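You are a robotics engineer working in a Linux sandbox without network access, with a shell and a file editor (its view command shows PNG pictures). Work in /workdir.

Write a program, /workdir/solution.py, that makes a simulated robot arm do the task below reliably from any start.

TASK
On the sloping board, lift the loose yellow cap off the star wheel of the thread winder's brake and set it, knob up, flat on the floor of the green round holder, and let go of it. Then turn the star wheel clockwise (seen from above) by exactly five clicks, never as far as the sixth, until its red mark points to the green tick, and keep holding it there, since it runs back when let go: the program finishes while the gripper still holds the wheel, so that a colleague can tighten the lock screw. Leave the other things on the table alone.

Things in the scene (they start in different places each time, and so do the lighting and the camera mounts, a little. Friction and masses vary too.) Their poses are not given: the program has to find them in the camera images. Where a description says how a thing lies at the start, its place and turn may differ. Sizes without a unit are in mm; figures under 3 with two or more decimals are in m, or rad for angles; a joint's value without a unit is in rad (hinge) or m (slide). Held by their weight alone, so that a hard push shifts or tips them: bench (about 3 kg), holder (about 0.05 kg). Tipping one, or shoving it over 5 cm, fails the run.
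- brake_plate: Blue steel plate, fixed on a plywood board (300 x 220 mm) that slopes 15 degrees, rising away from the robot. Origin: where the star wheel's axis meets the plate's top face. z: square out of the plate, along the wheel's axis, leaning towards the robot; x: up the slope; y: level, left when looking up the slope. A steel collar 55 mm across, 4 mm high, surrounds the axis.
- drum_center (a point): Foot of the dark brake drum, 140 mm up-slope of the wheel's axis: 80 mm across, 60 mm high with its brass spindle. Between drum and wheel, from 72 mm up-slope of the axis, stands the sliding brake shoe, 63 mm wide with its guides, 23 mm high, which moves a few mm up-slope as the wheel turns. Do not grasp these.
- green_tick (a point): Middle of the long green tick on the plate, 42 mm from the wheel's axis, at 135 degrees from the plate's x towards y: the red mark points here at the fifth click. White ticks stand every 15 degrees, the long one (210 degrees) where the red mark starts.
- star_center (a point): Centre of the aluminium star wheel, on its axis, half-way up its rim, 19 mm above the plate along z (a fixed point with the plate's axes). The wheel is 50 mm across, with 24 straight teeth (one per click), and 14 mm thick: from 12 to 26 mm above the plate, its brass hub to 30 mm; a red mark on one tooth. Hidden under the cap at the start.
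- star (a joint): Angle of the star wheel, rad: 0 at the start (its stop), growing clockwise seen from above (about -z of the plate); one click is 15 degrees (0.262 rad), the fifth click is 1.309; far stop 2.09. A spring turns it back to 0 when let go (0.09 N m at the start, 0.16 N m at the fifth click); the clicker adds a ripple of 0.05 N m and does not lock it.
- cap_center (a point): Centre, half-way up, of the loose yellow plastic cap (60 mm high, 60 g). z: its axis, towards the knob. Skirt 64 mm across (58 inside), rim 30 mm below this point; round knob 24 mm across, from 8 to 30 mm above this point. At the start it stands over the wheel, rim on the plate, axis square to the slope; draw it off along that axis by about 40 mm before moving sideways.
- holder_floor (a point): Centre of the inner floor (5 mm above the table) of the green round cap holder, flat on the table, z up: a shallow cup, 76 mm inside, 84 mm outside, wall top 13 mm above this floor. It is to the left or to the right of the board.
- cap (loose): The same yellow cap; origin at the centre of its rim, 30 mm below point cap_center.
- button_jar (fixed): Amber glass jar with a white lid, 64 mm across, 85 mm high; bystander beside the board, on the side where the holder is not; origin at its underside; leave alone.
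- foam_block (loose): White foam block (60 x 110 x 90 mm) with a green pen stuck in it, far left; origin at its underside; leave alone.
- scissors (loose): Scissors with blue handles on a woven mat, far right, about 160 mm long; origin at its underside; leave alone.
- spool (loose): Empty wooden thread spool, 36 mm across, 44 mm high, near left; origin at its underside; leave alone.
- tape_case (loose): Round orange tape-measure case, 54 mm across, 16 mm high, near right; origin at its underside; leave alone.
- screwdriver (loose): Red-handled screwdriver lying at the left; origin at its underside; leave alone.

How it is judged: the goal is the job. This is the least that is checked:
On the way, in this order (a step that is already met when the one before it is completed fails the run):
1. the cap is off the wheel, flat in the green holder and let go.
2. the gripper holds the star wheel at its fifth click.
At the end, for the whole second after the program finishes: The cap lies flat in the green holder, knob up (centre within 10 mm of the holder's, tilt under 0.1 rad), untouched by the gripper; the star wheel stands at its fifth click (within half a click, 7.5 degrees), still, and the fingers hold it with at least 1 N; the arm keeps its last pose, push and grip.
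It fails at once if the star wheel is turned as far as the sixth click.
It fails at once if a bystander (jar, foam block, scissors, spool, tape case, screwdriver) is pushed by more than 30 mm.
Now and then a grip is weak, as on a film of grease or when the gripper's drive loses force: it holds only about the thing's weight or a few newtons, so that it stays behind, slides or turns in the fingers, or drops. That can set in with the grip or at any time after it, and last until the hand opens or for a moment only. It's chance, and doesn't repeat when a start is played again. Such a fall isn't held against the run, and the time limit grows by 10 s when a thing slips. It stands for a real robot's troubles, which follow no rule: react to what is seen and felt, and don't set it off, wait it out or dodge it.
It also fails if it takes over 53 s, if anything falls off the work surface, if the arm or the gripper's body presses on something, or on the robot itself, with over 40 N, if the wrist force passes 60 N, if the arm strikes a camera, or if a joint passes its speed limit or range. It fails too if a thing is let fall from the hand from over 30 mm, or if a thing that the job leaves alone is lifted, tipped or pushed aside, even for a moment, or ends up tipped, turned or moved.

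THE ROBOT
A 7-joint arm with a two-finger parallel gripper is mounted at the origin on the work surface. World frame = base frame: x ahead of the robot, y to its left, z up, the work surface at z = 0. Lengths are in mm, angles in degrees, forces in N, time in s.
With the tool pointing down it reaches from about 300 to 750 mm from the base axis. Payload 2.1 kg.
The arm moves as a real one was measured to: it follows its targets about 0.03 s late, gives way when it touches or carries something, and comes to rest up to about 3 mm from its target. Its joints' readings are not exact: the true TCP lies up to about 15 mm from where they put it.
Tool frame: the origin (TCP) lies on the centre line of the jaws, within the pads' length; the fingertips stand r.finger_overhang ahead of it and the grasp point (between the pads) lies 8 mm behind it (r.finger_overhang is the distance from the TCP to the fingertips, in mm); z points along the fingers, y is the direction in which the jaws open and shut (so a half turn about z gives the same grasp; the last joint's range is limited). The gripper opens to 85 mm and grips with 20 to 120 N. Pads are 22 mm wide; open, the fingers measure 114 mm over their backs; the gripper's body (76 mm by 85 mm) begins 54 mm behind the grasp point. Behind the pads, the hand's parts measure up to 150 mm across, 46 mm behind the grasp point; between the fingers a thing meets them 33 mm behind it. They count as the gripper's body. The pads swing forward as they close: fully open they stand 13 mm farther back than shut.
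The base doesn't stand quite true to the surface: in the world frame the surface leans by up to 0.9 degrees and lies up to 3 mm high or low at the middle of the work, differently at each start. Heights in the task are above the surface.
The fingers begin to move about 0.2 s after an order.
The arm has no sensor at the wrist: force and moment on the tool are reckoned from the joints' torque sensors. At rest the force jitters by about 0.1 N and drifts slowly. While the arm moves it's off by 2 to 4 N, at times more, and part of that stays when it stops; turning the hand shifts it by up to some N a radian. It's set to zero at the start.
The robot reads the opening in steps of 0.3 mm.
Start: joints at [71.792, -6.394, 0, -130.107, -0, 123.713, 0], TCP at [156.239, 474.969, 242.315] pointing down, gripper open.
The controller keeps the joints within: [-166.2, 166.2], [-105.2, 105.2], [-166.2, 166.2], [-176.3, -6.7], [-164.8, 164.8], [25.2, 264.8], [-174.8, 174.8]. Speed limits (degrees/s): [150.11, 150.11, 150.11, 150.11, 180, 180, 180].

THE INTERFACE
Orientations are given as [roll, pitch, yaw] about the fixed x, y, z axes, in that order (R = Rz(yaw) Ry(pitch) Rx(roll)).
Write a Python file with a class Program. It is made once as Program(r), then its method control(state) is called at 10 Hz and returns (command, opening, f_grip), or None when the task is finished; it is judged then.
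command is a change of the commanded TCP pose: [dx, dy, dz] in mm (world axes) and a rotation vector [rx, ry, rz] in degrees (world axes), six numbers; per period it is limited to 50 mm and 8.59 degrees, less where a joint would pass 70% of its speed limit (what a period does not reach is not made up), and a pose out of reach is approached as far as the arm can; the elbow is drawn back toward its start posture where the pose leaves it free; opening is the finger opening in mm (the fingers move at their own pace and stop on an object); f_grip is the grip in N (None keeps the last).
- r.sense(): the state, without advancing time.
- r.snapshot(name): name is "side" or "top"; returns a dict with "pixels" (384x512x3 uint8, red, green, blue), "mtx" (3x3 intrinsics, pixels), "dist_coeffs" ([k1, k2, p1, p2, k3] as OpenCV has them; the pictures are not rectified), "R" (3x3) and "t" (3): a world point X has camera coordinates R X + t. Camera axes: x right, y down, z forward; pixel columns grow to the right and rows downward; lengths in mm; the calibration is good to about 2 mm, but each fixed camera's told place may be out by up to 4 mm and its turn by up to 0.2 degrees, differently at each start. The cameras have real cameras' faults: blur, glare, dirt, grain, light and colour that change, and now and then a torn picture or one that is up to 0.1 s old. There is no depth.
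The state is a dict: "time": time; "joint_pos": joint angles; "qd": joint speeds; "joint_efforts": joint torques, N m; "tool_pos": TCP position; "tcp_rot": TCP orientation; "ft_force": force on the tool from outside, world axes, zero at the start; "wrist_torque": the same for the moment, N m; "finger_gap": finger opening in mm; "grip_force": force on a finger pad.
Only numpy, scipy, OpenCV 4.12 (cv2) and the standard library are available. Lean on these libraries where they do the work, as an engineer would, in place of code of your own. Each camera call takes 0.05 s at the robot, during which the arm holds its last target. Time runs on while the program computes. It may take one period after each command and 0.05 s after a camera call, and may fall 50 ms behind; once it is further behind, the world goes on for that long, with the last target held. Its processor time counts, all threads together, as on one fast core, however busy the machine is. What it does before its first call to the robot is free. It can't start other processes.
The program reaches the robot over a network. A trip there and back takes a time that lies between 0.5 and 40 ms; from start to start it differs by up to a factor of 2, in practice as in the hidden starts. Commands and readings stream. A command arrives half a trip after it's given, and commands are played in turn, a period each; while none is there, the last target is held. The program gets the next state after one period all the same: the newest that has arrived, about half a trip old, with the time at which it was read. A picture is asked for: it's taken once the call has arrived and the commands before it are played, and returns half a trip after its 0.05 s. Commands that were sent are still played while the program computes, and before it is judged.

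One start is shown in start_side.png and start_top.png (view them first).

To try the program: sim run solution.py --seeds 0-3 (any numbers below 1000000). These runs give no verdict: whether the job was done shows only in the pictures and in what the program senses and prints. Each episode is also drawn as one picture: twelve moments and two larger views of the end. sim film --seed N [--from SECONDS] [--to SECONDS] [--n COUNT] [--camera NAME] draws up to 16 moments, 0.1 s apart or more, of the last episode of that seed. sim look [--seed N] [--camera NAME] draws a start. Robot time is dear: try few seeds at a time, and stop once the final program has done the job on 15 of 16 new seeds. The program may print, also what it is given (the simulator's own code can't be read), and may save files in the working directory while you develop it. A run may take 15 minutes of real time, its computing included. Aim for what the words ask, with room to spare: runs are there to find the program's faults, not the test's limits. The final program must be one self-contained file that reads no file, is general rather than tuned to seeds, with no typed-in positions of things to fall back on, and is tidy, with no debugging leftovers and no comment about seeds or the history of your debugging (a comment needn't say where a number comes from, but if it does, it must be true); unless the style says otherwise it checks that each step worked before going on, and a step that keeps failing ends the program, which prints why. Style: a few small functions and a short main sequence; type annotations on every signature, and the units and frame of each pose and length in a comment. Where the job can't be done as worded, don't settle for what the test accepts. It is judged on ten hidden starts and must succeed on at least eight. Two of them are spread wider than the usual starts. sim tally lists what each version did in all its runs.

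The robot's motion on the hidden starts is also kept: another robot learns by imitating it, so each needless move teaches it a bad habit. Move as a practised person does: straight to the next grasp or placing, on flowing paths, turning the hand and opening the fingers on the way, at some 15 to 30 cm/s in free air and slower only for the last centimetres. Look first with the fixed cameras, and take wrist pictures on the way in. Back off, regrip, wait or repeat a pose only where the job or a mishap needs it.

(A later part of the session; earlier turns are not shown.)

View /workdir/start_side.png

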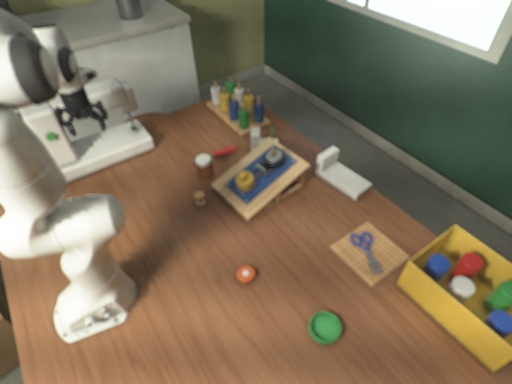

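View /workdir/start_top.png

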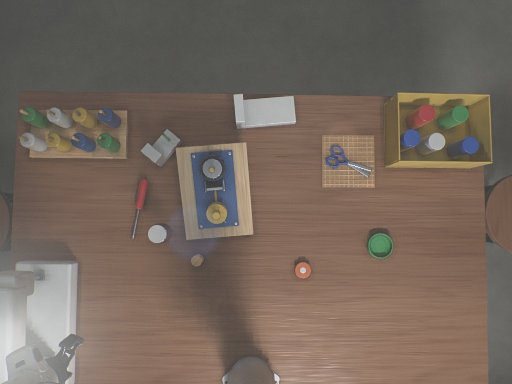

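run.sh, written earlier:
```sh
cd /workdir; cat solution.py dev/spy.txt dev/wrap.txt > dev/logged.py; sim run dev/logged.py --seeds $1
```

```bash
cd /workdir && cat -n solution.py | sed -n 1,430p
```

```bash
cd /workdir && cat -n solution.py | sed -n 430,900p
```

```bash
cd /workdir/dev && cat sr.py nom.py y2.py spy.txt run.sh; ls
```

```text
     1	"""Lift the cap off the brake's star wheel, set it in the holder, turn the wheel five clicks and hold it.
     2	
     3	Lengths are in mm, angles in degrees, forces in N and times in s unless a comment says otherwise.
     4	Frames: world = the robot's base; plate = origin on the wheel's axis at the plate's face, x up the slope,
     5	z along the axis; tool = origin at the TCP, z along the fingers, y along the jaws' travel; cap = origin at
     6	the centre of its rim, z towards the knob; holder = origin at the centre of its floor, z up.
     7	"""
     8	from __future__ import annotations
     9	
    10	from dataclasses import dataclass, replace
    11	from typing import Any, Callable, Generator, Iterable, Sequence
    12	
    13	import cv2
    14	import numpy as np
    15	from scipy.interpolate import BSpline
    16	from scipy.ndimage import map_coordinates
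    17	from scipy.optimize import least_squares, minimize
    18	from scipy.signal import peak_widths
    19	from scipy.spatial.transform import Rotation
    20	
    21	Array = np.ndarray
    22	Solids = list[Array]  # convex bodies, each given by its corner points (n x 3, mm)
    23	Command = tuple[Array, float, float]  # change of the TCP's pose (world; mm, degrees), opening (mm), grip (N)
    24	Steps = Generator[Command, None, Any]  # one command a period, then the step's result
    25	
    26	PERIOD = 0.1
    27	UP = np.array([0.0, 0.0, 1.0])
    28	LEVEL = Rotation.identity()
    29	SLOPE = 15.0
    30	PLATE_HEIGHT = 53.0  # plate origin above the table, triangulated from the two cameras
    31	PLATE_X, PLATE_Y = (-52.5, 192.5), (-65.0, 65.0)  # the plate's outline, plate frame, measured in pictures
    32	FLOOR_HEIGHT = 5.0  # holder's floor above the table
    33	GREEN = (-0.8, 1.0, -0.2)  # mix of red, green and blue that brings out the holder
    34	LEAST_YELLOW = {"top": 0.05, "side": -0.1}  # floor on a background's yellowness, so that grey never passes for cap
    35	BLUR = {"top": 0.4, "side": 1.4}  # standard deviation of each camera's blur, pixels
    36	
    37	SKIRT_MIDDLE = np.array([0.0, 0.0, 19.0])  # cap frame
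    38	OPEN_GAP = 70.0  # opening on the way to the knob and the wheel
    39	KNOB_GRASP = 55.0  # TCP above the cap's rim: the fingertips stop 6 mm short of the skirt
    40	WHEEL_GRASP = 22.0  # TCP above the plate: the pads cover the wheel's rim and clear the collar
    41	KNOB_GAP, SKIRT_GAP, WHEEL_GAP = (19.0, 27.0), (57.0, 68.0), (44.0, 53.0)  # openings with each between the pads
    42	# Jaw lines, from the plate's x towards its y.
    43	CAP_JAWS = 180.0  # the top camera sees the up-slope finger
    44	HOLDER_JAWS = 160.0  # the knuckles stay clear of the board
    45	WHEEL_JAWS = 127.5  # each pad lies on two teeth, and no finger passes the brake shoe
    46	TURN = 75.0  # five clicks
    47	SHOE_TRAVEL = 7.55  # the brake shoe's travel over those clicks, measured in pictures
    48	RESTING_TILTS = (0, 90, 132, 180)  # the cap on its rim, on its side, on the edges of knob and skirt, on its knob
    49	TRIES = 6
    50	
    51	
    52	class Failed(Exception):
    53	    """A step cannot be done; the message says why."""
    54	
    55	
    56	# ---------------------------------------------------------------- geometry
    57	
    58	@dataclass(frozen=True)
    59	class Pose:
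    60	    """A frame in the world: origin p (mm) and orientation."""
    61	    p: Array
    62	    rot: Rotation
    63	
    64	    def at(self, local: Array | Sequence[float]) -> Array:
    65	        """World position (mm) of points given in this frame (mm)."""
    66	        return self.p + self.rot.apply(local)
    67	
    68	    def put(self, solids: Solids) -> Solids:
    69	        return [self.at(s) for s in solids]
    70	
    71	    def moved(self, shift: Array) -> Pose:
    72	        """This frame shifted along the world's axes (mm)."""
    73	        return Pose(self.p + shift, self.rot)
    74	
    75	    @property
    76	    def axis(self) -> Array:
    77	        return self.rot.apply(UP)
    78	
    79	
    80	def about_z(angle: float) -> Rotation:
    81	    return Rotation.from_euler("z", angle, degrees=True)
    82	
    83	
    84	def azimuth(vector: Array) -> float:
    85	    """Direction of a world vector, from x towards y."""
    86	    return float(np.degrees(np.arctan2(vector[1], vector[0])))
    87	
    88	
    89	def tilt_of(frame: Pose) -> float:
    90	    """Angle between the frame's z and the vertical."""
    91	    return float(np.degrees(np.arccos(np.clip(frame.axis[2], -1, 1))))
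    92	
    93	
    94	def tool_over(frame: Pose, height: float, jaws: float) -> Pose:
    95	    """Tool pose `height` mm up the frame's z, pointing down it, jaw line at `jaws` degrees from its x."""
    96	    return Pose(frame.at([0, 0, height]), frame.rot * Rotation.from_euler("xz", [180, jaws - 90], degrees=True))
    97	
    98	
    99	def cylinder(radius: float, z0: float, z1: float, x: float = 0.0) -> Array:
   100	    a = np.linspace(0, 2 * np.pi, 32, endpoint=False)
   101	    return np.vstack([np.c_[x + radius * np.cos(a), radius * np.sin(a), np.full(32, z)] for z in (z0, z1)])
   102	
   103	
   104	def box(xs: Iterable[float], ys: Iterable[float], zs: Iterable[float]) -> Array:
   105	    return np.array([[x, y, z] for x in xs for y in ys for z in zs], float)
   106	
   107	
   108	def link(joints: Iterable[Sequence[float]], radius: float, x0: float, x1: float) -> Array:
   109	    """A rounded bar through joints (y, z), from x0 to x1 wide."""
   110	    a = np.linspace(0, 2 * np.pi, 8, endpoint=False)
   111	    return np.array([[x, y + radius * np.cos(t), z + radius * np.sin(t)]
   112	                     for y, z in joints for t in a for x in (x0, x1)])
   113	
   114	
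   115	def gripper_shape(gap: float) -> Solids:
   116	    """The gripper at an opening of `gap` mm, tool frame; link sizes were fitted to pictures of it."""
   117	    wide, now = np.arcsin(37 / 57.5), np.arcsin((gap / 2 - 5.7) / 57.5)  # swing of the inner link, rad
   118	    root, drive = np.array([13.2, -90.7]), np.array([30.6, -96.7])
   119	    heel = root + 57.5 * np.array([np.sin(now), np.cos(now)])
   120	    elbow = drive + 32.2 * np.array([np.cos(wide - now), np.sin(wide - now)])
   121	    knuckle = heel + [18, -5.2]
   122	    finger = [box((-11, 11), heel[0] + [-7.5, 3], heel[1] + [6.7, 44.5]),
   123	              link([knuckle, heel, heel + [-4, 5]], 5.5, -7.5, 7.5),
   124	              link([elbow, knuckle], 6.5, -12, 12),
   125	              link([drive, elbow], 4, -5, 5),
   126	              link([root, heel], 6, 8, 15.5), link([root, heel], 6, -15.5, -8),
   127	              link([root + k * (heel - root) for k in (0.2, 0.67)], 4.3, -12, 12)]
   128	    body = np.r_[cylinder(40, -162, -135), link([(-24, -97), (24, -97), (-13, -78), (13, -78)], 9, -15, 15)]
   129	    return finger + [part * [1, -1, 1] for part in finger] + [body]
   130	
   131	
   132	def wrist_shape(last_joint: float) -> Solids:
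   133	    """The links above the gripper, which hide parts of it, tool frame."""
   134	    forearm = np.r_[cylinder(47, -215, -330), box((-135, -50), (-50, 50), (-230, -320))]
   135	    return [cylinder(45, -160, -330), about_z(45).apply(box((0, 92), (-36, 36), (-165, -215))),
   136	            about_z(-last_joint).apply(forearm)]
   137	
   138	
   139	# The cap's parts are matched as patches of even colour, the later ones drawn over the earlier.
   140	CAP = [[cylinder(32, 0, 38)], [cylinder(32, 38, 38)], [cylinder(12, 38, 60)]]  # cap frame
   141	HOLDER = [cylinder(42, -5, 13)]  # holder frame
   142	PLATE = [box(PLATE_X, PLATE_Y, (-4, 0))]  # this and the next two: plate frame
   143	BRAKE = [cylinder(44, 0, 50, x=140), box((68, 110), (-34, 34), (0, 25)), box((36, 72), (-5, 5), (0, 12))]
   144	BOARD = [box((-88, 212), (-110, 110), (-22, -4))]
   145	
   146	
   147	# ---------------------------------------------------------------- vision
   148	
   149	@dataclass(frozen=True)
   150	class View:
   151	    """A picture in linear light (0 to 1) with its camera's calibration."""
   152	    name: str
   153	    light: Array
   154	    mtx: Array
   155	    dist: Array
   156	    rot: Array
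   157	    t: Array
   158	
   159	    def project(self, points: Array) -> Array:
   160	        """Pixels of world points (mm)."""
   161	        points = np.reshape(points, (-1, 3)).astype(float)
   162	        return cv2.projectPoints(points, cv2.Rodrigues(self.rot)[0], self.t, self.mtx, self.dist)[0][:, 0]
   163	
   164	    def unproject(self, pixels: Array, z: float) -> Array:
   165	        """World points (mm) where the pixels' rays reach height z."""
   166	        flat = cv2.undistortPoints(np.reshape(pixels, (-1, 1, 2)).astype(float), self.mtx, self.dist)[:, 0]
   167	        rays, eye = np.c_[flat, np.ones(len(flat))] @ self.rot, -self.rot.T @ self.t
   168	        return eye + rays * (z - eye[2]) / rays[:, 2:]
   169	
   170	    def gradient(self, point: Array) -> Array:
   171	        """Pixels moved per mm along the world's axes (2 x 3) at a world point."""
   172	        return (self.project(point + np.eye(3)) - self.project(point)).T
   173	
   174	    def unshaded(self) -> View:
   175	        """The view with every pixel at one brightness, so that shadows vanish and hues remain."""
   176	        return replace(self, light=0.3 * self.light / (self.light.mean(axis=2, keepdims=True) + 1e-3))
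   177	
   178	    def shifted(self, pixels: Array) -> View:
   179	        """The view with its calibration corrected for things appearing `pixels` off."""
   180	        return replace(self, mtx=self.mtx + np.c_[np.zeros((3, 2)), np.r_[pixels, 0]])
   181	
   182	
   183	def photograph(robot: Any, name: str, count: int = 1) -> View:
   184	    shots = [robot.snapshot(name) for _ in range(count)]
   185	    light = (np.mean([s["pixels"] for s in shots], axis=0, dtype=np.float32) / 255) ** 2.2
   186	    return View(name, light, *(shots[0][key] for key in ("mtx", "dist_coeffs", "R", "t")))
   187	
   188	
   189	def coverage(view: View, layers: list[Solids], corner: Array, size: Array) -> Array:
   190	    """Share of a window's pixels (3 samples a pixel each way) that the background and each layer cover."""
   191	    labels = np.zeros((size[1] * 6, size[0] * 6), np.uint8)
   192	    for label, solids in enumerate(layers, 1):
   193	        for solid in solids:
   194	            outline = np.round(((view.project(solid) - corner + 0.5) * 6 - 0.5) * 16).astype(np.int32)
   195	            cv2.fillConvexPoly(labels, cv2.convexHull(outline), label, shift=4)
   196	    return np.array([cv2.resize((labels == k).astype(np.float32), size * 3, interpolation=cv2.INTER_AREA)
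   197	                     for k in range(len(layers) + 1)])
   198	
   199	
   200	def colour_misfit(shares: Array, seen: Array, behind: Array, weight: Array) -> float:
   201	    """Robust misfit of pixels (3 x n) to the layers' shares (n x k), each layer taking its best colour."""
   202	    design = np.repeat(shares[None], 3, axis=0)
   203	    design[:, :, 0] *= behind
   204	    error = np.zeros(len(shares))
   205	    for _ in range(2):
   206	        weighted = (design * (weight / (1 + error))[..., None]).transpose(0, 2, 1)
   207	        colours = np.linalg.solve(weighted @ design + 1e-3 * np.eye(shares.shape[1]), weighted @ seen[..., None])
   208	        drawn = np.maximum((design @ colours)[..., 0], 0)
   209	        error = ((np.sqrt(drawn + 0.005) - np.sqrt(seen + 0.005)) ** 2).mean(0) / (0.015 * seen.mean())
   210	    return float(np.log1p(error).mean())
   211	
   212	
   213	def match(view: View, layers: list[Solids], hidden: Solids, empty: View | None = None,
   214	          reach: int = 6) -> tuple[Array, Array]:
   215	    """How far (pixels) the layers (world frame) appear from where they are expected, and the weight of that
   216	    reading (2 x 2, per square pixel). `hidden` masks pixels out; `empty` shows what lies behind the layers."""
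   217	    outline = view.project(np.vstack([solid for solids in layers for solid in solids]))
   218	    corner = np.floor(outline.min(0)).astype(int) - reach - 6
   219	    size = np.ceil(outline.max(0)).astype(int) + reach + 6 - corner
   220	    shares = [cv2.GaussianBlur(c, (0, 0), 3 * BLUR[view.name]) for c in coverage(view, layers, corner, size)]
   221	    masked = cv2.dilate(coverage(view, [hidden], corner, size)[1, 1::3, 1::3].copy(), np.ones((3, 3))) > 0.3
   222	    smooth = cv2.blur(view.light, (3, 3))
   223	
   224	    def misfit_near(centre: Sequence[int], margin: int) -> tuple[Callable[[Array], float], int]:
   225	        disc = cv2.getStructuringElement(cv2.MORPH_ELLIPSE, (2 * margin + 1, 2 * margin + 1))
   226	        rows, cols = np.nonzero(cv2.dilate((shares[0][1::3, 1::3] < 0.6).astype(np.uint8), disc) & ~masked)
   227	        rows, cols = rows + centre[1], cols + centre[0]
   228	        at = np.clip(rows + corner[1], 0, smooth.shape[0] - 1), np.clip(cols + corner[0], 0, smooth.shape[1] - 1)
   229	        seen, weight = view.light[at].T, 1 / (smooth[at].T + 0.02)
   230	        behind = np.ones_like(seen) if empty is None else empty.light[at].T
   231	
   232	        def misfit(shift: Array) -> float:
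   233	            samples = [3 * (rows - shift[1]) + 1, 3 * (cols - shift[0]) + 1]
   234	            moved = np.array([map_coordinates(s, samples, order=1, mode="nearest") for s in shares])
   235	            return colour_misfit(moved.T, seen, behind, weight) if len(rows) else 0.0
   236	        return misfit, len(rows)
   237	
   238	    grid = range(-reach, reach + 1, 2)
   239	    rough = np.array(min(((u, v) for u in grid for v in grid), key=misfit_near((0, 0), reach + 2)[0]))
   240	    misfit, count = misfit_near(rough, 4)
   241	    best = minimize(misfit, rough, method="Nelder-Mead", bounds=[(k - 2.5, k + 2.5) for k in rough],
   242	                    options={"initial_simplex": rough + np.array([[0, 0], [0.8, 0], [0, 0.8]]), "xatol": 0.04})
   243	    uu, vv, uv = (misfit(best.x + d) + misfit(best.x - d) - 2 * best.fun for d in np.array([[1, 0], [0, 1], [1, 1]]))
   244	    values, vectors = np.linalg.eigh(np.array([[uu, (uv - uu - vv) / 2], [(uv - uu - vv) / 2, vv]]))
   245	    sharpness = np.maximum(values, 0) * count / 10
   246	    return best.x, vectors @ np.diag(sharpness / (1 + 0.1 * sharpness)) @ vectors.T
   247	
   248	
   249	def tint(view: View, mix: Sequence[float]) -> Array:
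   250	    """A mix of red, green and blue as a share of each pixel's brightness."""
   251	    colour = cv2.GaussianBlur(view.light, (0, 0), 0.7) ** (1 / 2.2)
   252	    return colour @ np.float32(mix) / (colour.mean(axis=2) + 0.05)
   253	
   254	
   255	def blobs(view: View, mask: Array, z: float) -> list[tuple[Array, Array, float]]:
   256	    """Centre (world, mm), sides (mm, long one first) and heading of the mask's patches, taken at height z."""
   257	    found = []
   258	    mask = cv2.morphologyEx(mask.astype(np.uint8), cv2.MORPH_CLOSE, np.ones((5, 5)))
   259	    for contour in cv2.findContours(mask, cv2.RETR_EXTERNAL, cv2.CHAIN_APPROX_NONE)[0]:
   260	        if cv2.contourArea(contour) > 60:
   261	            centre, sides, angle = cv2.minAreaRect(view.unproject(contour, z)[:, :2].astype(np.float32))
   262	            heading = (angle + (90 if sides[0] > sides[1] else 180)) % 180 - 90
   263	            found.append((np.r_[centre, z], np.sort(sides)[::-1], heading))
   264	    return found
   265	
   266	
   267	def plate_pose(x: float, y: float, heading: float) -> Pose:
   268	    return Pose(np.array([x, y, PLATE_HEIGHT]), Rotation.from_euler("yz", [-SLOPE, heading], degrees=True))
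   269	
   270	
   271	def fit_plate_edges(top: View, guess: Array) -> tuple[Pose, Array]:
   272	    """Refine the plate's (x, y, heading) on its blue edges; also gives the share of each side that fits."""
   273	    corners = box(PLATE_X, PLATE_Y, [0])[[0, 2, 3, 1]]
   274	    sides = np.roll(corners, -1, axis=0) - corners
   275	    rim = np.vstack([corners + k * sides for k in np.linspace(0.05, 0.95, 20)])
   276	    outward = np.tile(np.cross(sides, UP), (20, 1)) / 200
   277	    blue = cv2.GaussianBlur(top.light ** (1 / 2.2) @ np.float32([-1, 0, 1]), (0, 0), 0.7)
   278	    for reach in (6, 2):  # pixels
   279	        pose, steps = plate_pose(*guess), np.linspace(-reach, reach, 20 * reach + 1)
   280	        pixels = top.project(pose.at(rim))
   281	        normal = top.project(pose.at(rim + outward)) - pixels
   282	        normal /= np.linalg.norm(normal, axis=1, keepdims=True)
   283	        profile = map_coordinates(blue, (pixels + steps[:, None, None] * normal).T[::-1])
   284	        edge = pixels + normal * steps[np.gradient(profile, axis=1).argmin(axis=1), None]
   285	        fit = least_squares(lambda g: ((top.project(plate_pose(*g).at(rim)) - edge) * normal).sum(1),
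   286	                            guess, loss="cauchy", f_scale=0.3)
   287	        guess = fit.x
   288	    return plate_pose(*guess), (np.abs(fit.fun) < 0.5).reshape(-1, 4).mean(axis=0)
   289	
   290	
   291	def find_plate(top: View) -> Pose | None:
   292	    """The best fit to a blue patch of about the plate's size; haze may have cut either end off the patch."""
   293	    blue, middle, fits = tint(top, (-1, 0, 1)), np.mean(PLATE_X), []
   294	    for level in (0.2, 0.08, 0.35, -0.02):
   295	        for centre, sides, heading in blobs(top, blue > level, PLATE_HEIGHT + middle * np.sin(np.radians(SLOPE))):
   296	            if not (140 < sides[0] < 300 and 90 < sides[1] < 170):
   297	                continue
   298	            short = np.ptp(PLATE_X) - sides[0] / np.cos(np.radians(SLOPE))
   299	            for slide in (0, short / 2, -short / 2):
   300	                origin = centre - plate_pose(0, 0, heading).rot.apply([middle + slide, 0, 0])
   301	                plate, agreeing = fit_plate_edges(top, np.r_[origin[:2], heading])
   302	                if agreeing.min() > 0.9:
   303	                    return plate
   304	                fits.append((agreeing.mean(), plate))
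   305	    agreeing, plate = max(fits, key=lambda fit: fit[0], default=(0, None))
   306	    return plate if agreeing > 0.75 else None
   307	
   308	
   309	def find_holder(top: View) -> Pose | None:
   310	    """The round green patch of the holder's size within the arm's reach."""
   311	    green = tint(top, GREEN)
   312	    for level in (0.25, 0.15, 0.35, 0.07, 0.0):
   313	        for centre, sides, _ in blobs(top, green > level, FLOOR_HEIGHT + 10):
   314	            if np.abs(sides - 83).max() < 11 and np.hypot(*centre[:2]) < 850:
   315	                guess = Pose(np.r_[centre[:2], FLOOR_HEIGHT], LEVEL)
   316	                shift, _ = match(top.unshaded(), [guess.put(HOLDER)], [], reach=2)
   317	                return Pose(top.unproject(top.project(guess.p) + shift, FLOOR_HEIGHT)[0], LEVEL)
   318	    return None
   319	
   320	
   321	def track_holder(top: View, holder: Pose, cap: Pose) -> Pose:
   322	    """The holder's pose after a mishap, from the circle round its green, which the cap may partly hide."""
   323	    green = tint(top, GREEN)
   324	    cv2.fillConvexPoly(green, cv2.convexHull(top.project(cap.at(cylinder(34, 0, 38))).round().astype(np.int32)), -1)
   325	    points = top.unproject(np.argwhere(green > 0)[:, ::-1], FLOOR_HEIGHT + 8)[:, :2]
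   326	    near = np.linalg.norm(points - holder.p[:2], axis=1) < 90
   327	    tints, points = green[green > 0][near], points[near]
   328	    if len(points) < 30:
   329	        return holder
   330	    centre, radius = cv2.minEnclosingCircle(points[tints > 0.5 * np.percentile(tints, 95)].astype(np.float32))
   331	    return Pose(np.r_[centre, FLOOR_HEIGHT], LEVEL) if 38 < radius < 46 else holder
   332	
   333	
   334	@dataclass
   335	class Scene:
   336	    """Poses in the world as the top camera places them, and views without the arm in them. The side camera's
   337	    calibration is corrected to agree with the top one's, once at the plate and once at the holder."""
   338	    plate: Pose
   339	    holder: Pose
   340	    top: View
   341	    side_at_plate: View
   342	    side_at_holder: View
   343	
   344	    @property
   345	    def heading(self) -> float:
   346	        """Direction up the slope, from the world's x towards its y."""
   347	        return float(self.plate.rot.as_euler("ZYX", degrees=True)[0])
   348	
   349	    def ground(self, point: Array) -> Pose:
   350	        """A frame on the board or the table, whichever lies under a world point (mm)."""
   351	        x, y, z = self.plate.rot.inv().apply(point - self.plate.p)
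   352	        on_board = -88 < x < 212 and abs(y) < 110 and z > 0
   353	        return self.plate if on_board else Pose(np.zeros(3), LEVEL)
   354	
   355	    def jaws_at(self, point: Array) -> float:
   356	        """Jaw line (from the world's x) over a world point: along the board, as far as the last joint allows."""
   357	        return min(self.heading + HOLDER_JAWS, azimuth(point) + 220)
   358	
   359	    def screen(self, point: Array) -> Solids:
   360	        """What may stand between the side camera and a world point (mm) on the table."""
   361	        return self.plate.put(BOARD + BRAKE) if self.plate.rot.inv().apply(point - self.plate.p)[1] > 110 else []
   362	
   363	
   364	def survey(robot: Any) -> Scene:
   365	    for _ in range(3):
   366	        top, side = photograph(robot, "top", 2), photograph(robot, "side")
   367	        plate, holder = find_plate(top), find_holder(top)
   368	        if plate is not None and holder is not None:
   369	            side = side.shifted(match(side, [plate.put(s) for s in [PLATE] + CAP], plate.put(BRAKE), reach=4)[0])
   370	            scene = Scene(plate, holder, top, side, side)
   371	            shift, weight = match(side.unshaded(), [holder.put(HOLDER)], scene.screen(holder.p), reach=2)
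   372	            weight = weight / (1 + (np.linalg.norm(shift) / 1.7) ** 4)  # a big shift is more likely dirt on the lens
   373	            scene.side_at_holder = side.shifted(np.linalg.solve(weight + np.eye(2), weight @ shift))
   374	            return scene
   375	    raise Failed("the blue plate was not found" if plate is None else "the green holder was not found")
   376	
   377	
   378	def rectified(top: View, plate: Pose, xs: Array, ys: Array, z: float) -> Array:
   379	    """Brightness on a grid of points in the plate frame (mm), a row for each x."""
   380	    pixels = top.project(plate.at(box(xs, ys, [z])))
   381	    return map_coordinates(top.light.mean(axis=2), pixels.T[::-1], order=1).reshape(len(xs), len(ys))
   382	
   383	
   384	def shoe_travel(first: View, top: View, plate: Pose) -> float:
   385	    """How far (mm) the brake shoe has moved up the slope since the first view. It is measured against the drum,
   386	    because the whole bench creeps a little under the hand."""
   387	    along, bars, drums = np.arange(62, 102, 0.2), [], []
   388	    for view in (first, top):
   389	        profile = rectified(view, plate, along, np.arange(-20, 21), 20).mean(axis=1)
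   390	        _, _, near, far = peak_widths(profile, [25 + profile[25:-25].argmax()])
   391	        bars.append(np.interp((near[0] + far[0]) / 2, np.arange(len(along)), along))
   392	        drum = np.log(rectified(view, plate, np.arange(104, 180), np.arange(-38, 38), 45) + 0.02)
   393	        drums.append(cv2.GaussianBlur(drum, (0, 0), 2) - cv2.GaussianBlur(drum, (0, 0), 6))
   394	    try:
   395	        creep = cv2.findTransformECC(*drums, np.eye(2, 3, dtype=np.float32), cv2.MOTION_TRANSLATION)[1][1, 2]
   396	    except cv2.error:
   397	        raise Failed("the brake drum is not where it was") from None
   398	    return float(bars[1] - bars[0] - creep)
   399	
   400	
   401	def yellow_share(view: View, first: View, plate: Pose) -> Array:
   402	    """How much of each pixel is cap (0 to 1): its hue's place between the cap's and what the first view had there."""
   403	    def yellowness(v: View) -> Array:
   404	        red, green, blue = cv2.split(cv2.GaussianBlur(v.light, (0, 0), 0.7) ** (1 / 2.2))
   405	        yellow = np.minimum(red, green)
   406	        return (yellow - blue - 0.3 * np.abs(red - green)) / (yellow + blue + 0.05)
   407	
   408	    now, behind = yellowness(view), yellowness(first)
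   409	    samples = cylinder(18, 38, 38), box(range(-70, 200, 20), (-88, 88), [-4]), box((40, 55), (-40, 40), [0])
   410	    cap, board, blue = (np.median(map_coordinates(behind, first.project(plate.at(points)).T[::-1], order=1))
   411	                        for points in samples)
   412	    seat = cv2.convexHull(first.project(plate.at(cylinder(40, -5, 55))).round().astype(np.int32))
   413	    behind = np.maximum(cv2.fillConvexPoly(behind, seat, float(blue)), LEAST_YELLOW[view.name])
   414	    share = np.clip((now - behind) / np.maximum(cap - behind, (cap - board) / 2) / 0.6 - 0.25, 0, 1)
   415	    disc = cv2.getStructuringElement(cv2.MORPH_ELLIPSE, (5, 5))
   416	    core = cv2.morphologyEx(((share > 0.5) & (now > 0.4 * cap + 0.6 * board)).astype(np.uint8), cv2.MORPH_OPEN, disc)
   417	    return cv2.morphologyEx((share * cv2.dilate(core, disc)).astype(np.float32), cv2.MORPH_CLOSE, disc)  # fills glints
   418	
   419	
   420	def cap_with_axis(middle: Array, axis: Array) -> Pose:
   421	    """The cap's pose from the middle of its skirt (world, mm) and the direction of its knob."""
   422	    rot = Rotation.align_vectors([axis], [UP])[0]
   423	    return Pose(middle - rot.apply(SKIRT_MIDDLE), rot)
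   424	
   425	
   426	def cap_misfit(view: View, yellow: Array, cap: Pose, hidden: Solids) -> float:
   427	    """0 if the yellow round about is just the cap at that pose, 1 if they share nothing."""
   428	    corner = np.clip(view.project(cap.at(SKIRT_MIDDLE))[0].astype(int) - 24, 0, np.array(yellow.shape[::-1]) - 48)
   429	    _, drawn, masked = coverage(view, [cap.put(CAP[0] + CAP[2]), hidden], corner, np.array([48, 48]))
   430	    drawn = cv2.GaussianBlur(drawn, (0, 0), 3 * BLUR[view.name])[1::3, 1::3]
```

```text
   430	    drawn = cv2.GaussianBlur(drawn, (0, 0), 3 * BLUR[view.name])[1::3, 1::3]
   431	    seen = yellow[corner[1]:corner[1] + 48, corner[0]:corner[0] + 48] * (1 - masked[1::3, 1::3])
   432	    return float(((drawn - seen) ** 2).sum() / ((drawn ** 2 + seen ** 2).sum() + 1))
   433	
   434	
   435	def clearance(cap: Pose, ground: Pose) -> float:
   436	    """Height (mm) of the cap's lowest point above the ground frame's plane."""
   437	    return float(((np.vstack(cap.put(CAP[0] + CAP[2])) - ground.p) @ ground.axis).min())
   438	
   439	
   440	def resting_caps(scene: Scene, top: View, pixel: Array, tilt: float) -> list[Pose]:
   441	    """The ways in which a cap whose outline is centred on that pixel of the top view can rest with the given tilt."""
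   442	    seen = top.unproject(pixel, 80)[0]
   443	    ground, caps = scene.ground(seen), []
   444	    for heading in range(0, 360, 20 if tilt % 180 else 360):
   445	        axis = (ground.rot * Rotation.from_euler("yz", [tilt, heading], degrees=True)).apply(UP)
   446	        height = seen[2] - clearance(cap_with_axis(seen, axis), ground)
   447	        knob_pull = 5 * axis if tilt == 90 else 0  # a knob that sticks out shifts the outline's centroid
   448	        caps.append(cap_with_axis(top.unproject(pixel, height)[0] - knob_pull, axis))
   449	    return caps
   450	
   451	
   452	def locate_cap(scene: Scene, top: View, side: View) -> Pose:
   453	    """The pose of a cap that may lie anywhere and any way up, from its outline in both views."""
   454	    yellow = yellow_share(top, scene.top, scene.plate), yellow_share(side, scene.side_at_plate, scene.plate)
   455	
   456	    def misfit(cap: Pose) -> float:
   457	        middle = cap.at(SKIRT_MIDDLE)
   458	        ground = scene.ground(middle)
   459	        tilt = np.degrees(np.arccos(np.clip(cap.axis @ ground.axis, -1, 1)))
   460	        propped = (clearance(cap, ground) / 40) ** 2 + (np.abs(tilt - np.array(RESTING_TILTS)).min() / 60) ** 2
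   461	        return (cap_misfit(top, yellow[0], cap, []) + cap_misfit(side, yellow[1], cap, scene.screen(middle)) / 2
   462	                + min(propped, 0.04) + (0.008 if tilt > 45 else 0))  # in doubt it stands
   463	
   464	    def refined(cap: Pose) -> Pose:
   465	        def varied(x: Array) -> Pose:
   466	            return cap_with_axis(cap.at(SKIRT_MIDDLE) + x[:3], cap.rot.apply([x[3], x[4], 40]))
   467	        return varied(minimize(lambda x: misfit(varied(x)), np.zeros(5), method="Nelder-Mead",
   468	                               options={"initial_simplex": 4 * np.eye(6, 5), "maxfev": 120}).x)
   469	
   470	    _, _, stats, centroids = cv2.connectedComponentsWithStats((yellow[0] > 0.5).astype(np.uint8))
   471	    pixels = [pixel for pixel, area in zip(centroids, stats[:, cv2.CC_STAT_AREA])
   472	              if 170 < area < 900 and np.hypot(*top.unproject(pixel, 50)[0, :2]) < 820]
   473	    if not pixels:
   474	        raise Failed("the cap is nowhere to be seen within reach")
   475	    fits = [refined(min((cap for pixel in pixels for cap in resting_caps(scene, top, pixel, tilt)), key=misfit))
   476	            for tilt in RESTING_TILTS]
   477	    cap = min(fits, key=misfit)
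   478	    print("fits", [round(misfit(c), 3) for c in fits])
   479	    if misfit(cap) > 0.6:
   480	        raise Failed("the cap cannot be made out")
   481	    return cap
   482	
   483	
   484	# ---------------------------------------------------------------- motion
   485	
   486	class Arm:
   487	    """The commanded pose and the newest state. Poses are in the world as the joints' readings place it."""
   488	
   489	    def __init__(self, robot: Any) -> None:
   490	        self.robot, self.state = robot, robot.sense()
   491	        self.target, self.gap, self.grip = self.pose, OPEN_GAP, 40.0
   492	
   493	    @property
   494	    def pose(self) -> Pose:
   495	        return Pose(np.array(self.state["tool_pos"]), Rotation.from_euler("xyz", self.state["tcp_rot"], degrees=True))
   496	
   497	    @property
   498	    def force(self) -> Array:
   499	        return np.array(self.state["ft_force"])
   500	
   501	    def grips(self, expected: tuple[float, float]) -> bool:
   502	        """Whether the opening lies in the given range (mm)."""
   503	        return expected[0] < self.state["finger_gap"] < expected[1]
   504	
   505	    def grips_firmly(self, expected: tuple[float, float]) -> bool:
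   506	        return self.grips(expected) and self.state["grip_force"] > self.grip / 2
   507	
   508	    def is_near(self, pose: Pose) -> bool:
   509	        turn = (self.pose.rot * pose.rot.inv()).magnitude()
   510	        return np.linalg.norm(self.pose.p - pose.p) < 6 and np.degrees(turn) < 2
   511	
   512	    def step(self, target: Pose) -> Command:
   513	        change = np.r_[target.p - self.target.p, (target.rot * self.target.rot.inv()).as_rotvec(degrees=True)]
   514	        self.target = target
   515	        return change, self.gap, self.grip
   516	
   517	    def relax(self) -> Command:
   518	        """Aim for where the hand is, so that it no longer pushes."""
   519	        return self.step(replace(self.target, p=self.pose.p))
   520	
   521	    def hold(self, periods: int) -> Steps:
   522	        for _ in range(periods):
   523	            yield self.step(self.target)
   524	
   525	
   526	def glide(start: Pose, via: Sequence[Array], end: Pose, straight: tuple[float, float] = (0, 0),
   527	          top_speed: float = 280.0, top_spin: float = 60.0) -> list[Pose]:
   528	    """Poses, one a period, along a rounded path past the `via` points (world, mm), within `top_speed` (mm/s) and
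   529	    `top_spin` (degrees/s). Over the first and last `straight` mm the hand goes slower and does not turn."""
   530	    points = np.array([start.p, *(via or [(start.p + end.p) / 2]), end.p])
   531	    knots = np.r_[0, 0, np.linspace(0, 1, len(points) - 1), 1, 1]
   532	    curve = BSpline(knots, points, 2)(np.linspace(0, 1, 300))
   533	    piece = np.linalg.norm(np.diff(curve, axis=0), axis=1) + 1e-6
   534	    gone = np.r_[0, np.cumsum(piece)]
   535	    lead, tail = np.minimum(straight, gone[-1] / 3)
   536	    share = ease(np.clip((gone - lead) / (gone[-1] - lead - tail), 0, 1))
   537	    turn = (end.rot * start.rot.inv()).as_rotvec(degrees=True)
   538	    angle = np.linalg.norm(turn)
   539	    spin = np.minimum(top_spin, 10 + np.sqrt(2 * 300 * angle * np.minimum(share, 1 - share)))  # 300 degrees/s2
   540	    bend = np.linalg.norm(np.gradient(np.gradient(curve, gone, axis=0), gone, axis=0), axis=1)
   541	    speed = np.minimum(spin / (angle * np.gradient(share, gone) + 1e-6), np.sqrt(900 / (bend + 1e-6)))  # 900 mm/s2
   542	    speed = np.minimum(speed, np.where((gone < lead) | (gone[-1] - gone < tail), 120, top_speed))
   543	    speed[[0, -1]] = 0
   544	    speed = np.sqrt((speed ** 2 + 2 * 500 * np.abs(gone[:, None] - gone)).min(axis=1))  # 500 mm/s2
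   545	    clock = np.r_[0, np.cumsum(2 * piece / (speed[1:] + speed[:-1]))]
   546	    ticks = np.linspace(0, clock[-1], int(np.ceil(clock[-1] / PERIOD)) + 1)[1:]
   547	    return [Pose(np.array([np.interp(t, clock, c) for c in curve.T]),
   548	                 Rotation.from_rotvec(turn * np.interp(t, clock, share), degrees=True) * start.rot) for t in ticks]
   549	
   550	
   551	def ease(share: Array) -> Array:
   552	    return share ** 2 * (3 - 2 * share)
   553	
   554	
   555	def travel(start: Pose, end: Pose, height: float, straight: tuple[float, float]) -> list[Pose]:
   556	    """A path out along the fingers, across at `height` (world, mm) and in along the fingers; its first and last
   557	    `straight` mm keep to those lines."""
   558	    ends = []
   559	    for pose, run in zip((start, end), straight):
   560	        rise = max((height - pose.p[2]) / -pose.axis[2], 1.4 * run, 5)
   561	        ends.append([pose.p - k * pose.axis for k in (max(0.6 * run, 2), rise)])
   562	    return glide(start, [*ends[0], (ends[0][1] + ends[1][1]) / 2, *ends[1][::-1]], end, straight)
   563	
   564	
   565	def follow(arm: Arm, path: list[Pose], stop: Callable[[], bool] = lambda: False) -> Steps:
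   566	    """Play a path; returns whether its end was reached before `stop` or a knock (over 22 N) ended it. What the
   567	    controller cut off at a joint's speed limit is made up at the end."""
   568	    end = path[-1]
   569	    for _ in range(3):
   570	        for pose in path:
   571	            yield arm.step(pose)
   572	            if stop() or np.linalg.norm(arm.force) > 22:
   573	                return False
   574	        if not arm.is_near(end):
   575	            yield from arm.hold(2)
   576	        if arm.is_near(end):
   577	            return True
   578	        arm.target = arm.pose
   579	        path = glide(arm.target, [], end, top_speed=100, top_spin=30)
   580	    return False
   581	
   582	
   583	def close_fingers(arm: Arm, grip: float, expected: tuple[float, float]) -> Steps:
   584	    """Close and let the fingers centre the hand on the thing; returns whether it is held at the expected opening."""
   585	    wide, arm.gap, arm.grip = arm.state["finger_gap"], 0.0, grip
   586	    for _ in range(15):
   587	        before = arm.state["finger_gap"]
   588	        yield from arm.hold(1)
   589	        if arm.grips_firmly(expected) or (before < wide - 2 and before - arm.state["finger_gap"] < 0.4):
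   590	            break
   591	    yield arm.relax()
   592	    return arm.grips_firmly(expected)
   593	
   594	
   595	def open_fingers(arm: Arm, gap: float = OPEN_GAP) -> Steps:
   596	    """Take the load off the hand and open towards `gap` (mm) until the pads are clear of what they held."""
   597	    clear, arm.gap = min(arm.state["finger_gap"] + 12, gap - 2), gap
   598	    yield arm.relax()
   599	    for _ in range(10):
   600	        if arm.state["finger_gap"] > clear:
   601	            return
   602	        yield from arm.hold(1)
   603	    raise Failed("the fingers do not open")
   604	
   605	
   606	def touch_down(arm: Arm, path: list[Pose]) -> Steps:
   607	    """Follow a slow path downwards until something bears the hand."""
   608	    forces, heights = [arm.force[2]], [arm.pose.p[2]]
   609	
   610	    def borne() -> bool:
   611	        rise, sunk = arm.force[2] - np.median(forces[-6:]), heights[-1] - arm.pose.p[2]
   612	        forces.append(arm.force[2])
   613	        heights.append(arm.pose.p[2])
   614	        return rise > 8 or (rise > 4 and sunk < 2.5 and len(forces) > 4)
   615	    yield from follow(arm, path, borne)
   616	
   617	
   618	# ---------------------------------------------------------------- the job
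   619	
   620	@dataclass(frozen=True)
   621	class Offset:
   622	    """Where the cameras see the TCP less where the joints put it (world, mm), near the world point `place`."""
   623	    mean: Array
   624	    cov: Array
   625	    place: Array
   626	
   627	    def given(self, rows: Array, readings: Array, weight: Array) -> Offset:
   628	        """Updated with readings of rows @ offset."""
   629	        cov = np.linalg.inv(np.linalg.inv(self.cov) + rows.T @ weight @ rows)
   630	        return Offset(self.mean + cov @ rows.T @ weight @ (readings - rows @ self.mean), cov, self.place)
   631	
   632	    def near(self, place: Array) -> Offset:
   633	        """The forecast for another place: the joints' share of it swings round with the arm."""
   634	        swing = azimuth(place) - azimuth(self.place)
   635	        return Offset(about_z(0.75 * swing).apply(self.mean), np.diag([2.5, 2.5, 3.0]) ** 2, place)
   636	
   637	
   638	def hand_shapes(arm: Arm, offset: Offset) -> tuple[Solids, Solids]:
   639	    """The gripper and the wrist, world frame."""
   640	    hand = arm.pose.moved(offset.mean)
   641	    return hand.put(gripper_shape(arm.state["finger_gap"])), hand.put(wrist_shape(arm.state["joint_pos"][6]))
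   642	
   643	
   644	def look_at_hand(arm: Arm, empty: list[View], guess: Offset, screen: Solids, with_cap: bool = False) -> Offset:
   645	    """Improve the offset with a picture of the resting hand from each camera that has an `empty` view."""
   646	    views = [(replace(old, light=photograph(arm.robot, old.name).light), old) for old in empty]
   647	    arm.state = arm.robot.sense()
   648	    hand, offset = arm.pose.moved(guess.mean), guess
   649	    gripper, wrist = hand_shapes(arm, guess)
   650	    cap = Pose(hand.at([0, 0, KNOB_GRASP]), hand.rot * Rotation.from_euler("x", 180, degrees=True))
   651	    layers = [cap.put(solids) for solids in CAP if with_cap] + [gripper]
   652	    for view, old in views:
   653	        shift, weight = match(view, layers, wrist + screen, old, reach=4 if with_cap else 8)
   654	        rows = view.gradient(hand.p)
   655	        offset = offset.given(rows, shift + rows @ guess.mean, weight)
   656	    return offset
   657	
   658	
   659	def cap_is_on_wheel(arm: Arm, scene: Scene, offset: Offset) -> bool:
   660	    """Whether the side camera, past the hand, sees the cap where it stood at the start."""
   661	    yellow = yellow_share(photograph(arm.robot, "side"), scene.side_at_plate, scene.plate)
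   662	    gripper, wrist = hand_shapes(arm, offset)
   663	    return cap_misfit(scene.side_at_plate, yellow, scene.plate, gripper + wrist) < 0.2
   664	
   665	
   666	def cap_looks_misplaced(arm: Arm, scene: Scene, offset: Offset) -> bool:
   667	    """Whether the side camera clearly shows the released cap away from the holder's middle."""
   668	    empty = scene.side_at_holder
   669	    view = replace(empty, light=photograph(arm.robot, "side").light)
   670	    gripper, wrist = hand_shapes(arm, offset)
   671	    hidden = gripper + wrist + scene.screen(scene.holder.p)
   672	    shift, weight = match(view.unshaded(), [scene.holder.put(CAP[0])], hidden, empty.unshaded(), reach=4)
   673	    print(shift.round(1), weight.round(1).ravel(), round(shift @ weight @ shift), view.gradient(scene.holder.p)[0].round(2))
   674	    return shift @ weight @ shift > 50
   675	
   676	
   677	def crossing(scene: Scene, start: Array, end: Array) -> float:
   678	    """Height (world, mm) at which the TCP, with the cap under it, clears all between two world points."""
   679	    line = np.linspace(start, end, 30)
   680	    near_drum = np.linalg.norm((line - scene.plate.at([140, 0, 30]))[:, :2], axis=1).min() < 125
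   681	    return KNOB_GRASP + (185 if near_drum else 125)
   682	
   683	
   684	def approach(arm: Arm, hover: Pose, gap: float) -> Steps:
   685	    """Swing in over a pose, setting the fingers to `gap` (mm) on the way, and come to rest there."""
   686	    arm.gap = gap
   687	    above = min(70, np.linalg.norm(hover.p - arm.target.p) / 5)
   688	    if not (yield from follow(arm, glide(arm.target, [hover.p - above * hover.axis], hover))):
   689	        raise Failed("the hand struck something on its way to the cap")
   690	    yield from arm.hold(1)
   691	
   692	
   693	def grasp_cap(arm: Arm, cap: Pose, jaws: float, empty: list[View], guess: Offset) -> Steps:
   694	    """Take the standing cap by its knob, looking at the hand on the way in; returns (held, offset)."""
   695	    yield from approach(arm, tool_over(cap, KNOB_GRASP + 35, jaws).moved(-guess.mean), OPEN_GAP)
   696	    offset = look_at_hand(arm, empty, guess, [])
   697	    grasp = tool_over(cap, KNOB_GRASP, jaws).moved(-offset.mean)
   698	    if not (yield from follow(arm, glide(arm.target, [grasp.p + 18 * cap.axis], grasp, top_speed=80))):
   699	        return False, offset
   700	    if not (yield from close_fingers(arm, 40, KNOB_GAP)):
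   701	        return False, offset
   702	    across = grasp.rot.apply([[0, 1, 0]])
   703	    return True, offset.given(across, across @ (cap.p - arm.pose.p), 3 * np.eye(1))
   704	
   705	
   706	def place_cap(arm: Arm, scene: Scene, guess: Offset) -> Steps:
   707	    """Carry the cap to the holder, set it down and let go; returns whether it came to rest on the floor."""
   708	    def lost() -> bool:
   709	        return not arm.grips(KNOB_GAP)
   710	
   711	    jaws = scene.jaws_at(scene.holder.p)
   712	    hover = tool_over(scene.holder, KNOB_GRASP + 30, jaws).moved(-guess.mean)
   713	    on_the_spot = np.linalg.norm((hover.p - arm.target.p)[:2]) < 90
   714	    height, draw_off = (hover.p[2], 18) if on_the_spot else (crossing(scene, arm.target.p, hover.p), 45)
   715	    arrived = yield from follow(arm, travel(arm.target, hover, height, (draw_off, 0)), lost)
   716	    yield from arm.hold(1)
   717	    if lost():
   718	        return False
   719	    if not arrived:
   720	        raise Failed("the cap struck something on its way to the holder")
   721	    offset = look_at_hand(arm, [scene.side_at_holder], guess, scene.screen(hover.p), with_cap=True)
   722	    seat = tool_over(scene.holder, KNOB_GRASP, jaws).moved(-offset.mean)
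   723	    via = [seat.p + 24 * UP, seat.p + 15 * UP]
   724	    yield from touch_down(arm, glide(arm.target, via, seat.moved(-15 * UP), top_speed=40))
   725	    on_floor = not lost() and abs(arm.pose.p[2] - seat.p[2]) < 6  # the holder's wall would stop it 13 mm higher
   726	    yield from open_fingers(arm)
   727	    return on_floor and not cap_looks_misplaced(arm, scene, offset)
   728	
   729	
   730	def stand_cap_up(arm: Arm, cap: Pose, guess: Offset, side: View) -> Steps:
   731	    """Take a toppled cap by its skirt and set it down in its next more upright resting pose. From its side it is
   732	    swung to 30 degrees, from where it settles on its rim."""
   733	    swing = tilt_of(cap) - max(tilt for tilt in (0, 30, *RESTING_TILTS) if tilt < tilt_of(cap) - 25)
   734	    hinge = about_z(azimuth(cap.axis)).apply([0, 1, 0])
   735	    jaws = azimuth(cap.p) + (azimuth(hinge) - azimuth(cap.p)) % 180
   736	    level = tool_over(Pose(cap.at(SKIRT_MIDDLE), LEVEL), 0, jaws)
   737	    grasp = Pose(level.p, Rotation.from_rotvec(0.45 * swing * hinge, degrees=True) * level.rot)
   738	    yield from approach(arm, grasp.moved(-70 * grasp.axis - guess.mean), 85)
   739	    grasp = grasp.moved(-look_at_hand(arm, [side], guess, []).mean)
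   740	    if not (yield from follow(arm, glide(arm.target, [], grasp, top_speed=70))):
   741	        yield arm.relax()
   742	        raise Failed("the toppled cap lies where the fingers cannot get round it")
   743	    if (yield from close_fingers(arm, 40, SKIRT_GAP)):
   744	        raised = Pose(arm.target.p + 20 * UP, Rotation.from_rotvec(-swing * hinge, degrees=True) * arm.target.rot)
   745	        yield from follow(arm, glide(arm.target, [], raised, (6, 0), top_spin=40))
   746	        yield from touch_down(arm, glide(arm.target, [], arm.target.moved(-45 * UP), top_speed=40))
   747	    yield from open_fingers(arm, 85)
   748	
   749	
   750	def search_cap(arm: Arm, scene: Scene) -> Steps:
   751	    """Lift the arm out of both cameras' way and look afresh; returns the cap's pose and the side view."""
   752	    bearing = max(azimuth(arm.target.p), azimuth(scene.plate.p)) + 35
   753	    aside = tool_over(Pose(about_z(bearing).apply([430, 0, 0]), LEVEL), 260, 120)
   754	    if not (yield from follow(arm, travel(arm.target, aside, 260, (40, 0)))):
   755	        raise Failed("the hand struck something on its way out of the cameras' view")
   756	    top, side = photograph(arm.robot, "top", 2), photograph(arm.robot, "side", 2)
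   757	    side = replace(scene.side_at_holder, light=side.light)
   758	    cap = locate_cap(scene, top, side)
   759	    holder = track_holder(top, scene.holder, cap)
   760	    if np.linalg.norm(holder.p - scene.holder.p) > 4:
   761	        scene.holder, scene.side_at_holder = holder, side
   762	    return cap, side
   763	
   764	
   765	def stow_cap(arm: Arm, scene: Scene) -> Steps:
   766	    """Move the cap from the wheel into the holder, fetching it again from wherever it slips to; returns the
   767	    hand's offset at the wheel."""
   768	    cap, side = scene.plate, scene.side_at_plate
   769	    at_wheel = Offset(np.zeros(3), 8.0 ** 2 * np.eye(3), scene.plate.p)
   770	    for _ in range(TRIES):
   771	        held = False
   772	        if cap is scene.plate:
   773	            guess = replace(at_wheel, cov=8.0 ** 2 * np.eye(3))
   774	            held, at_wheel = yield from grasp_cap(arm, cap, CAP_JAWS, [scene.top, side], guess)
   775	        elif tilt_of(cap) < 40:
   776	            held, _ = yield from grasp_cap(arm, cap, scene.jaws_at(cap.p), [side], at_wheel.near(cap.p))
   777	        else:
   778	            yield from stand_cap_up(arm, cap, at_wheel.near(cap.p), side)
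   779	        if held and (yield from place_cap(arm, scene, at_wheel.near(scene.holder.p))):
   780	            return at_wheel
   781	        print("The cap is not known to be in the holder; looking for it")
   782	        yield from open_fingers(arm, max(arm.gap, OPEN_GAP))
   783	        if cap is scene.plate and cap_is_on_wheel(arm, scene, at_wheel):
   784	            continue
   785	        cap, side = yield from search_cap(arm, scene)
   786	        if np.linalg.norm(cap.p - scene.holder.p) < 7 and tilt_of(cap) < 7:
   787	            return at_wheel
   788	    raise Failed("the cap could not be set flat in the holder")
   789	
   790	
   791	def turn_hand(arm: Arm, axis: Array, angle: float) -> Steps:
   792	    """Turn clockwise about a world axis, letting the wheel guide the hand's place; stops if the grip fails."""
   793	    start = arm.target.rot
   794	    for share in ease(np.linspace(0, 1, int(abs(angle) / 5) + 4)[1:]):
   795	        rot = Rotation.from_rotvec(-axis * angle * share, degrees=True) * start
   796	        yield arm.step(Pose(arm.target.p + 0.3 * (arm.pose.p - arm.target.p), rot))
   797	        if not arm.grips_firmly(WHEEL_GAP):
   798	            return False
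   799	    return True
   800	
   801	
   802	def wheel_angle(arm: Arm, scene: Scene) -> float:
   803	    """The wheel's angle, read from how far it has pushed the brake shoe."""
   804	    angle = TURN * shoe_travel(scene.top, photograph(arm.robot, "top", 2), scene.plate) / SHOE_TRAVEL
   805	    arm.state = arm.robot.sense()
   806	    return angle
   807	
   808	
   809	def turn_wheel(arm: Arm, scene: Scene) -> Steps:
   810	    """Turn the gripped wheel to its fifth click, making up for a small slip; returns the angle at which it is
   811	    seen to stand still, or None if it got away."""
   812	    angle = 0.0
   813	    for _ in range(3):
   814	        if not (yield from turn_hand(arm, scene.plate.axis, TURN - angle)):
   815	            return None
   816	        yield from arm.hold(1)
   817	        before = wheel_angle(arm, scene)
   818	        yield from arm.hold(1)
   819	        angle = wheel_angle(arm, scene)
   820	        if not arm.grips_firmly(WHEEL_GAP) or abs(angle - TURN) > 20 or abs(angle - before) > 2.5:
   821	            return None
   822	        if abs(angle - TURN) < 4:
   823	            return angle
   824	    return None
   825	
   826	
   827	def set_wheel(arm: Arm, scene: Scene, offset: Offset) -> Steps:
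   828	    """Grip the wheel and turn it; after a slip let it run back to its stop and take it anew. Returns its angle."""
   829	    grasp = tool_over(scene.plate, WHEEL_GRASP, WHEEL_JAWS).moved(-offset.mean)
   830	    path = travel(arm.target, grasp, crossing(scene, arm.target.p, grasp.p) - 35, (25, 35))
   831	    for _ in range(TRIES):
   832	        if not (yield from follow(arm, path)):
   833	            raise Failed("the hand struck something on its way to the wheel")
   834	        if (yield from close_fingers(arm, 60, WHEEL_GAP)):
   835	            angle = yield from turn_wheel(arm, scene)
   836	            if angle is not None:
   837	                return angle
   838	        print("The wheel slipped; taking it anew")
   839	        yield from open_fingers(arm)
   840	        path = glide(arm.target, [], grasp)
   841	    raise Failed("the wheel does not stay at its fifth click")
   842	
   843	
   844	def job(arm: Arm) -> Steps:
   845	    scene = survey(arm.robot)
   846	    offset = yield from stow_cap(arm, scene)
   847	    angle = yield from set_wheel(arm, scene, offset)
   848	    print(f"Done: the cap is in the holder and the wheel is held at {angle:.1f} degrees")
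   849	
   850	
   851	class Program:
   852	    def __init__(self, r: Any) -> None:
   853	        self.arm = Arm(r)
   854	        self.steps = job(self.arm)
   855	
   856	    def control(self, state: dict[str, Any]) -> Command | None:
   857	        self.arm.state = state
   858	        try:
   859	            return next(self.steps, None)
   860	        except Failed as reason:
   861	            print(f"Stopped: {reason}")
   862	            return None
```

```text
from ov2 import *
from dataclasses import replace
def lin(ps): return (np.mean([p['pixels'] for n,p,st in ps],0,dtype=np.float32)/255)**2.2
def searches(k):
    d,r,sc=load('/workdir/dev/r_%s.pkl'%k);P=d['pics']
    for i in range(3,len(P)-3):
        if [p[0] for p in P[i:i+4]]==['top','top','side','side']:
            yield sc,replace(sc.top,light=lin(P[i:i+2])),replace(sc.side_at_holder,light=lin(P[i+2:i+4]))
if __name__=='__main__':
  ims=[]
  for k in sys.argv[1:]:
    for sc,t,s in searches(k):
        t0=time.time();c=S.locate_cap(sc,t,s);print(k,c.p,round(S.tilt_of(c)),'%.2fs'%(time.time()-t0))
        for v,f in((t,sc.top),(s,sc.side_at_plate)):
            ims.append(over(v,[c.put(x) for x in S.CAP],c.at([0,0,30]),22,5))
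            ims.append(over(replace(v,light=np.dstack([S.yellow_share(v,f,sc.plate)**2.4]*3)),[c.put(S.CAP[0]+S.CAP[2])],c.at([0,0,30]),22,5))
  tile(ims,8)
from sr import *
for f in sorted(glob.glob('r_*.pkl')):
    d,r,sc=load(f);P=d['pics']
    for i in range(4,len(P)):
        st=P[i][2]
        if P[i][0]=='side' and np.linalg.norm(st['tool_pos']-sc.holder.p-[0,0,58])<22:
            r.i=i;arm=S.Arm.__new__(S.Arm);arm.robot=r;arm.state=st;print(f,end=' ')
            S.cap_looks_misplaced(arm,sc,S.Offset(sc.holder.p+[0,0,55]-st['tool_pos'],None,None))
from sr import *
ims=[]
for f in sorted(glob.glob('/workdir/dev/g_*.pkl')):
    d=pickle.load(open(f,'rb'));sc=S.survey(Fake(d));t=S.photograph(Fake(d),'top');s=replace(sc.side_at_plate,light=S.photograph(Fake(d),'side',1).light)
    c=S.locate_cap(sc,t,s);print(sc.plate.rot.inv().apply(c.p-sc.plate.p),S.tilt_of(c))
    for v,f in((t,sc.top),(s,sc.side_at_plate)): ims.append(np.dstack([(S.yellow_share(v,f,sc.plate)*255).astype(np.uint8)]*3)[80:340,100:420])
tile(ims,6,'/workdir/dev/m2.png')

_look=look_at_hand
def look_at_hand(arm,empty,guess,screen,with_cap=False):
    o=_look(arm,empty,guess,screen,with_cap);print('look',guess.mean.round(1),'->',o.mean.round(1));return o
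_cia=cap_is_at
def cap_is_at(arm,scene,side,cap,offset):
    r=_cia(arm,scene,side,cap,offset);print('cap_is_at',r);return r
_td=touch_down
def touch_down(arm,path):
    yield from _td(arm,path);print('touch',(arm.pose.p-path[-1].p-15*UP).round(1))
cd /workdir; cat solution.py dev/spy.txt dev/wrap.txt > dev/logged.py; sim run dev/logged.py --seeds $1
D.pk
a1.py
a2.py
a3.py
cal.py
calib.py
disc.py
fit0.pk
fit0.py
g_1013.pkl
g_11161.pkl
g_12301.pkl
g_12326.pkl
g_19045.pkl
g_19479.pkl
g_20117.pkl
g_23719.pkl
g_25962.pkl
g_7010.pkl
g_8177.pkl
g_8339.pkl
grab.py
grab2.py
h_1013.pkl
h_11161.pkl
h_20117.pkl
hover.py
inj.sh
inject.txt
injected.py
lg.py
logged.py
m.png
m2.png
m_side.png
m_top.png
nom.py
ov.py
ov2.py
r_1013.pkl
r_11161.pkl
r_12301.pkl
r_12326.pkl
r_19045.pkl
r_19479.pkl
r_20117.pkl
r_23719.pkl
r_25962.pkl
r_28691.pkl
r_7010.pkl
r_8177.pkl
r_8339.pkl
run.sh
s_10374.pkl
s_1074.pkl
s_12982.pkl
s_14524.pkl
s_14571.pkl
s_1516.pkl
s_1624.pkl
s_17339.pkl
s_18177.pkl
s_21423.pkl
s_2164.pkl
s_22332.pkl
s_22347.pkl
s_2263.pkl
s_23604.pkl
s_24548.pkl
s_26412.pkl
s_28696.pkl
s_28820.pkl
s_29287.pkl
s_30345.pkl
s_30988.pkl
s_39941.pkl
s_46269.pkl
s_4970.pkl
s_5368.pkl
s_5640.pkl
s_6233.pkl
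s_6862.pkl
s_7474.pkl
s_8561.pkl
s_948.pkl
shoe.py
shoe2.py
sil.py
spy.txt
sr.py
t1.py
t2.py
t3.py
v.py
v2.py
v3.py
verbose.py
vis.py
wrap.txt
y.py
y2.py
z.py
```

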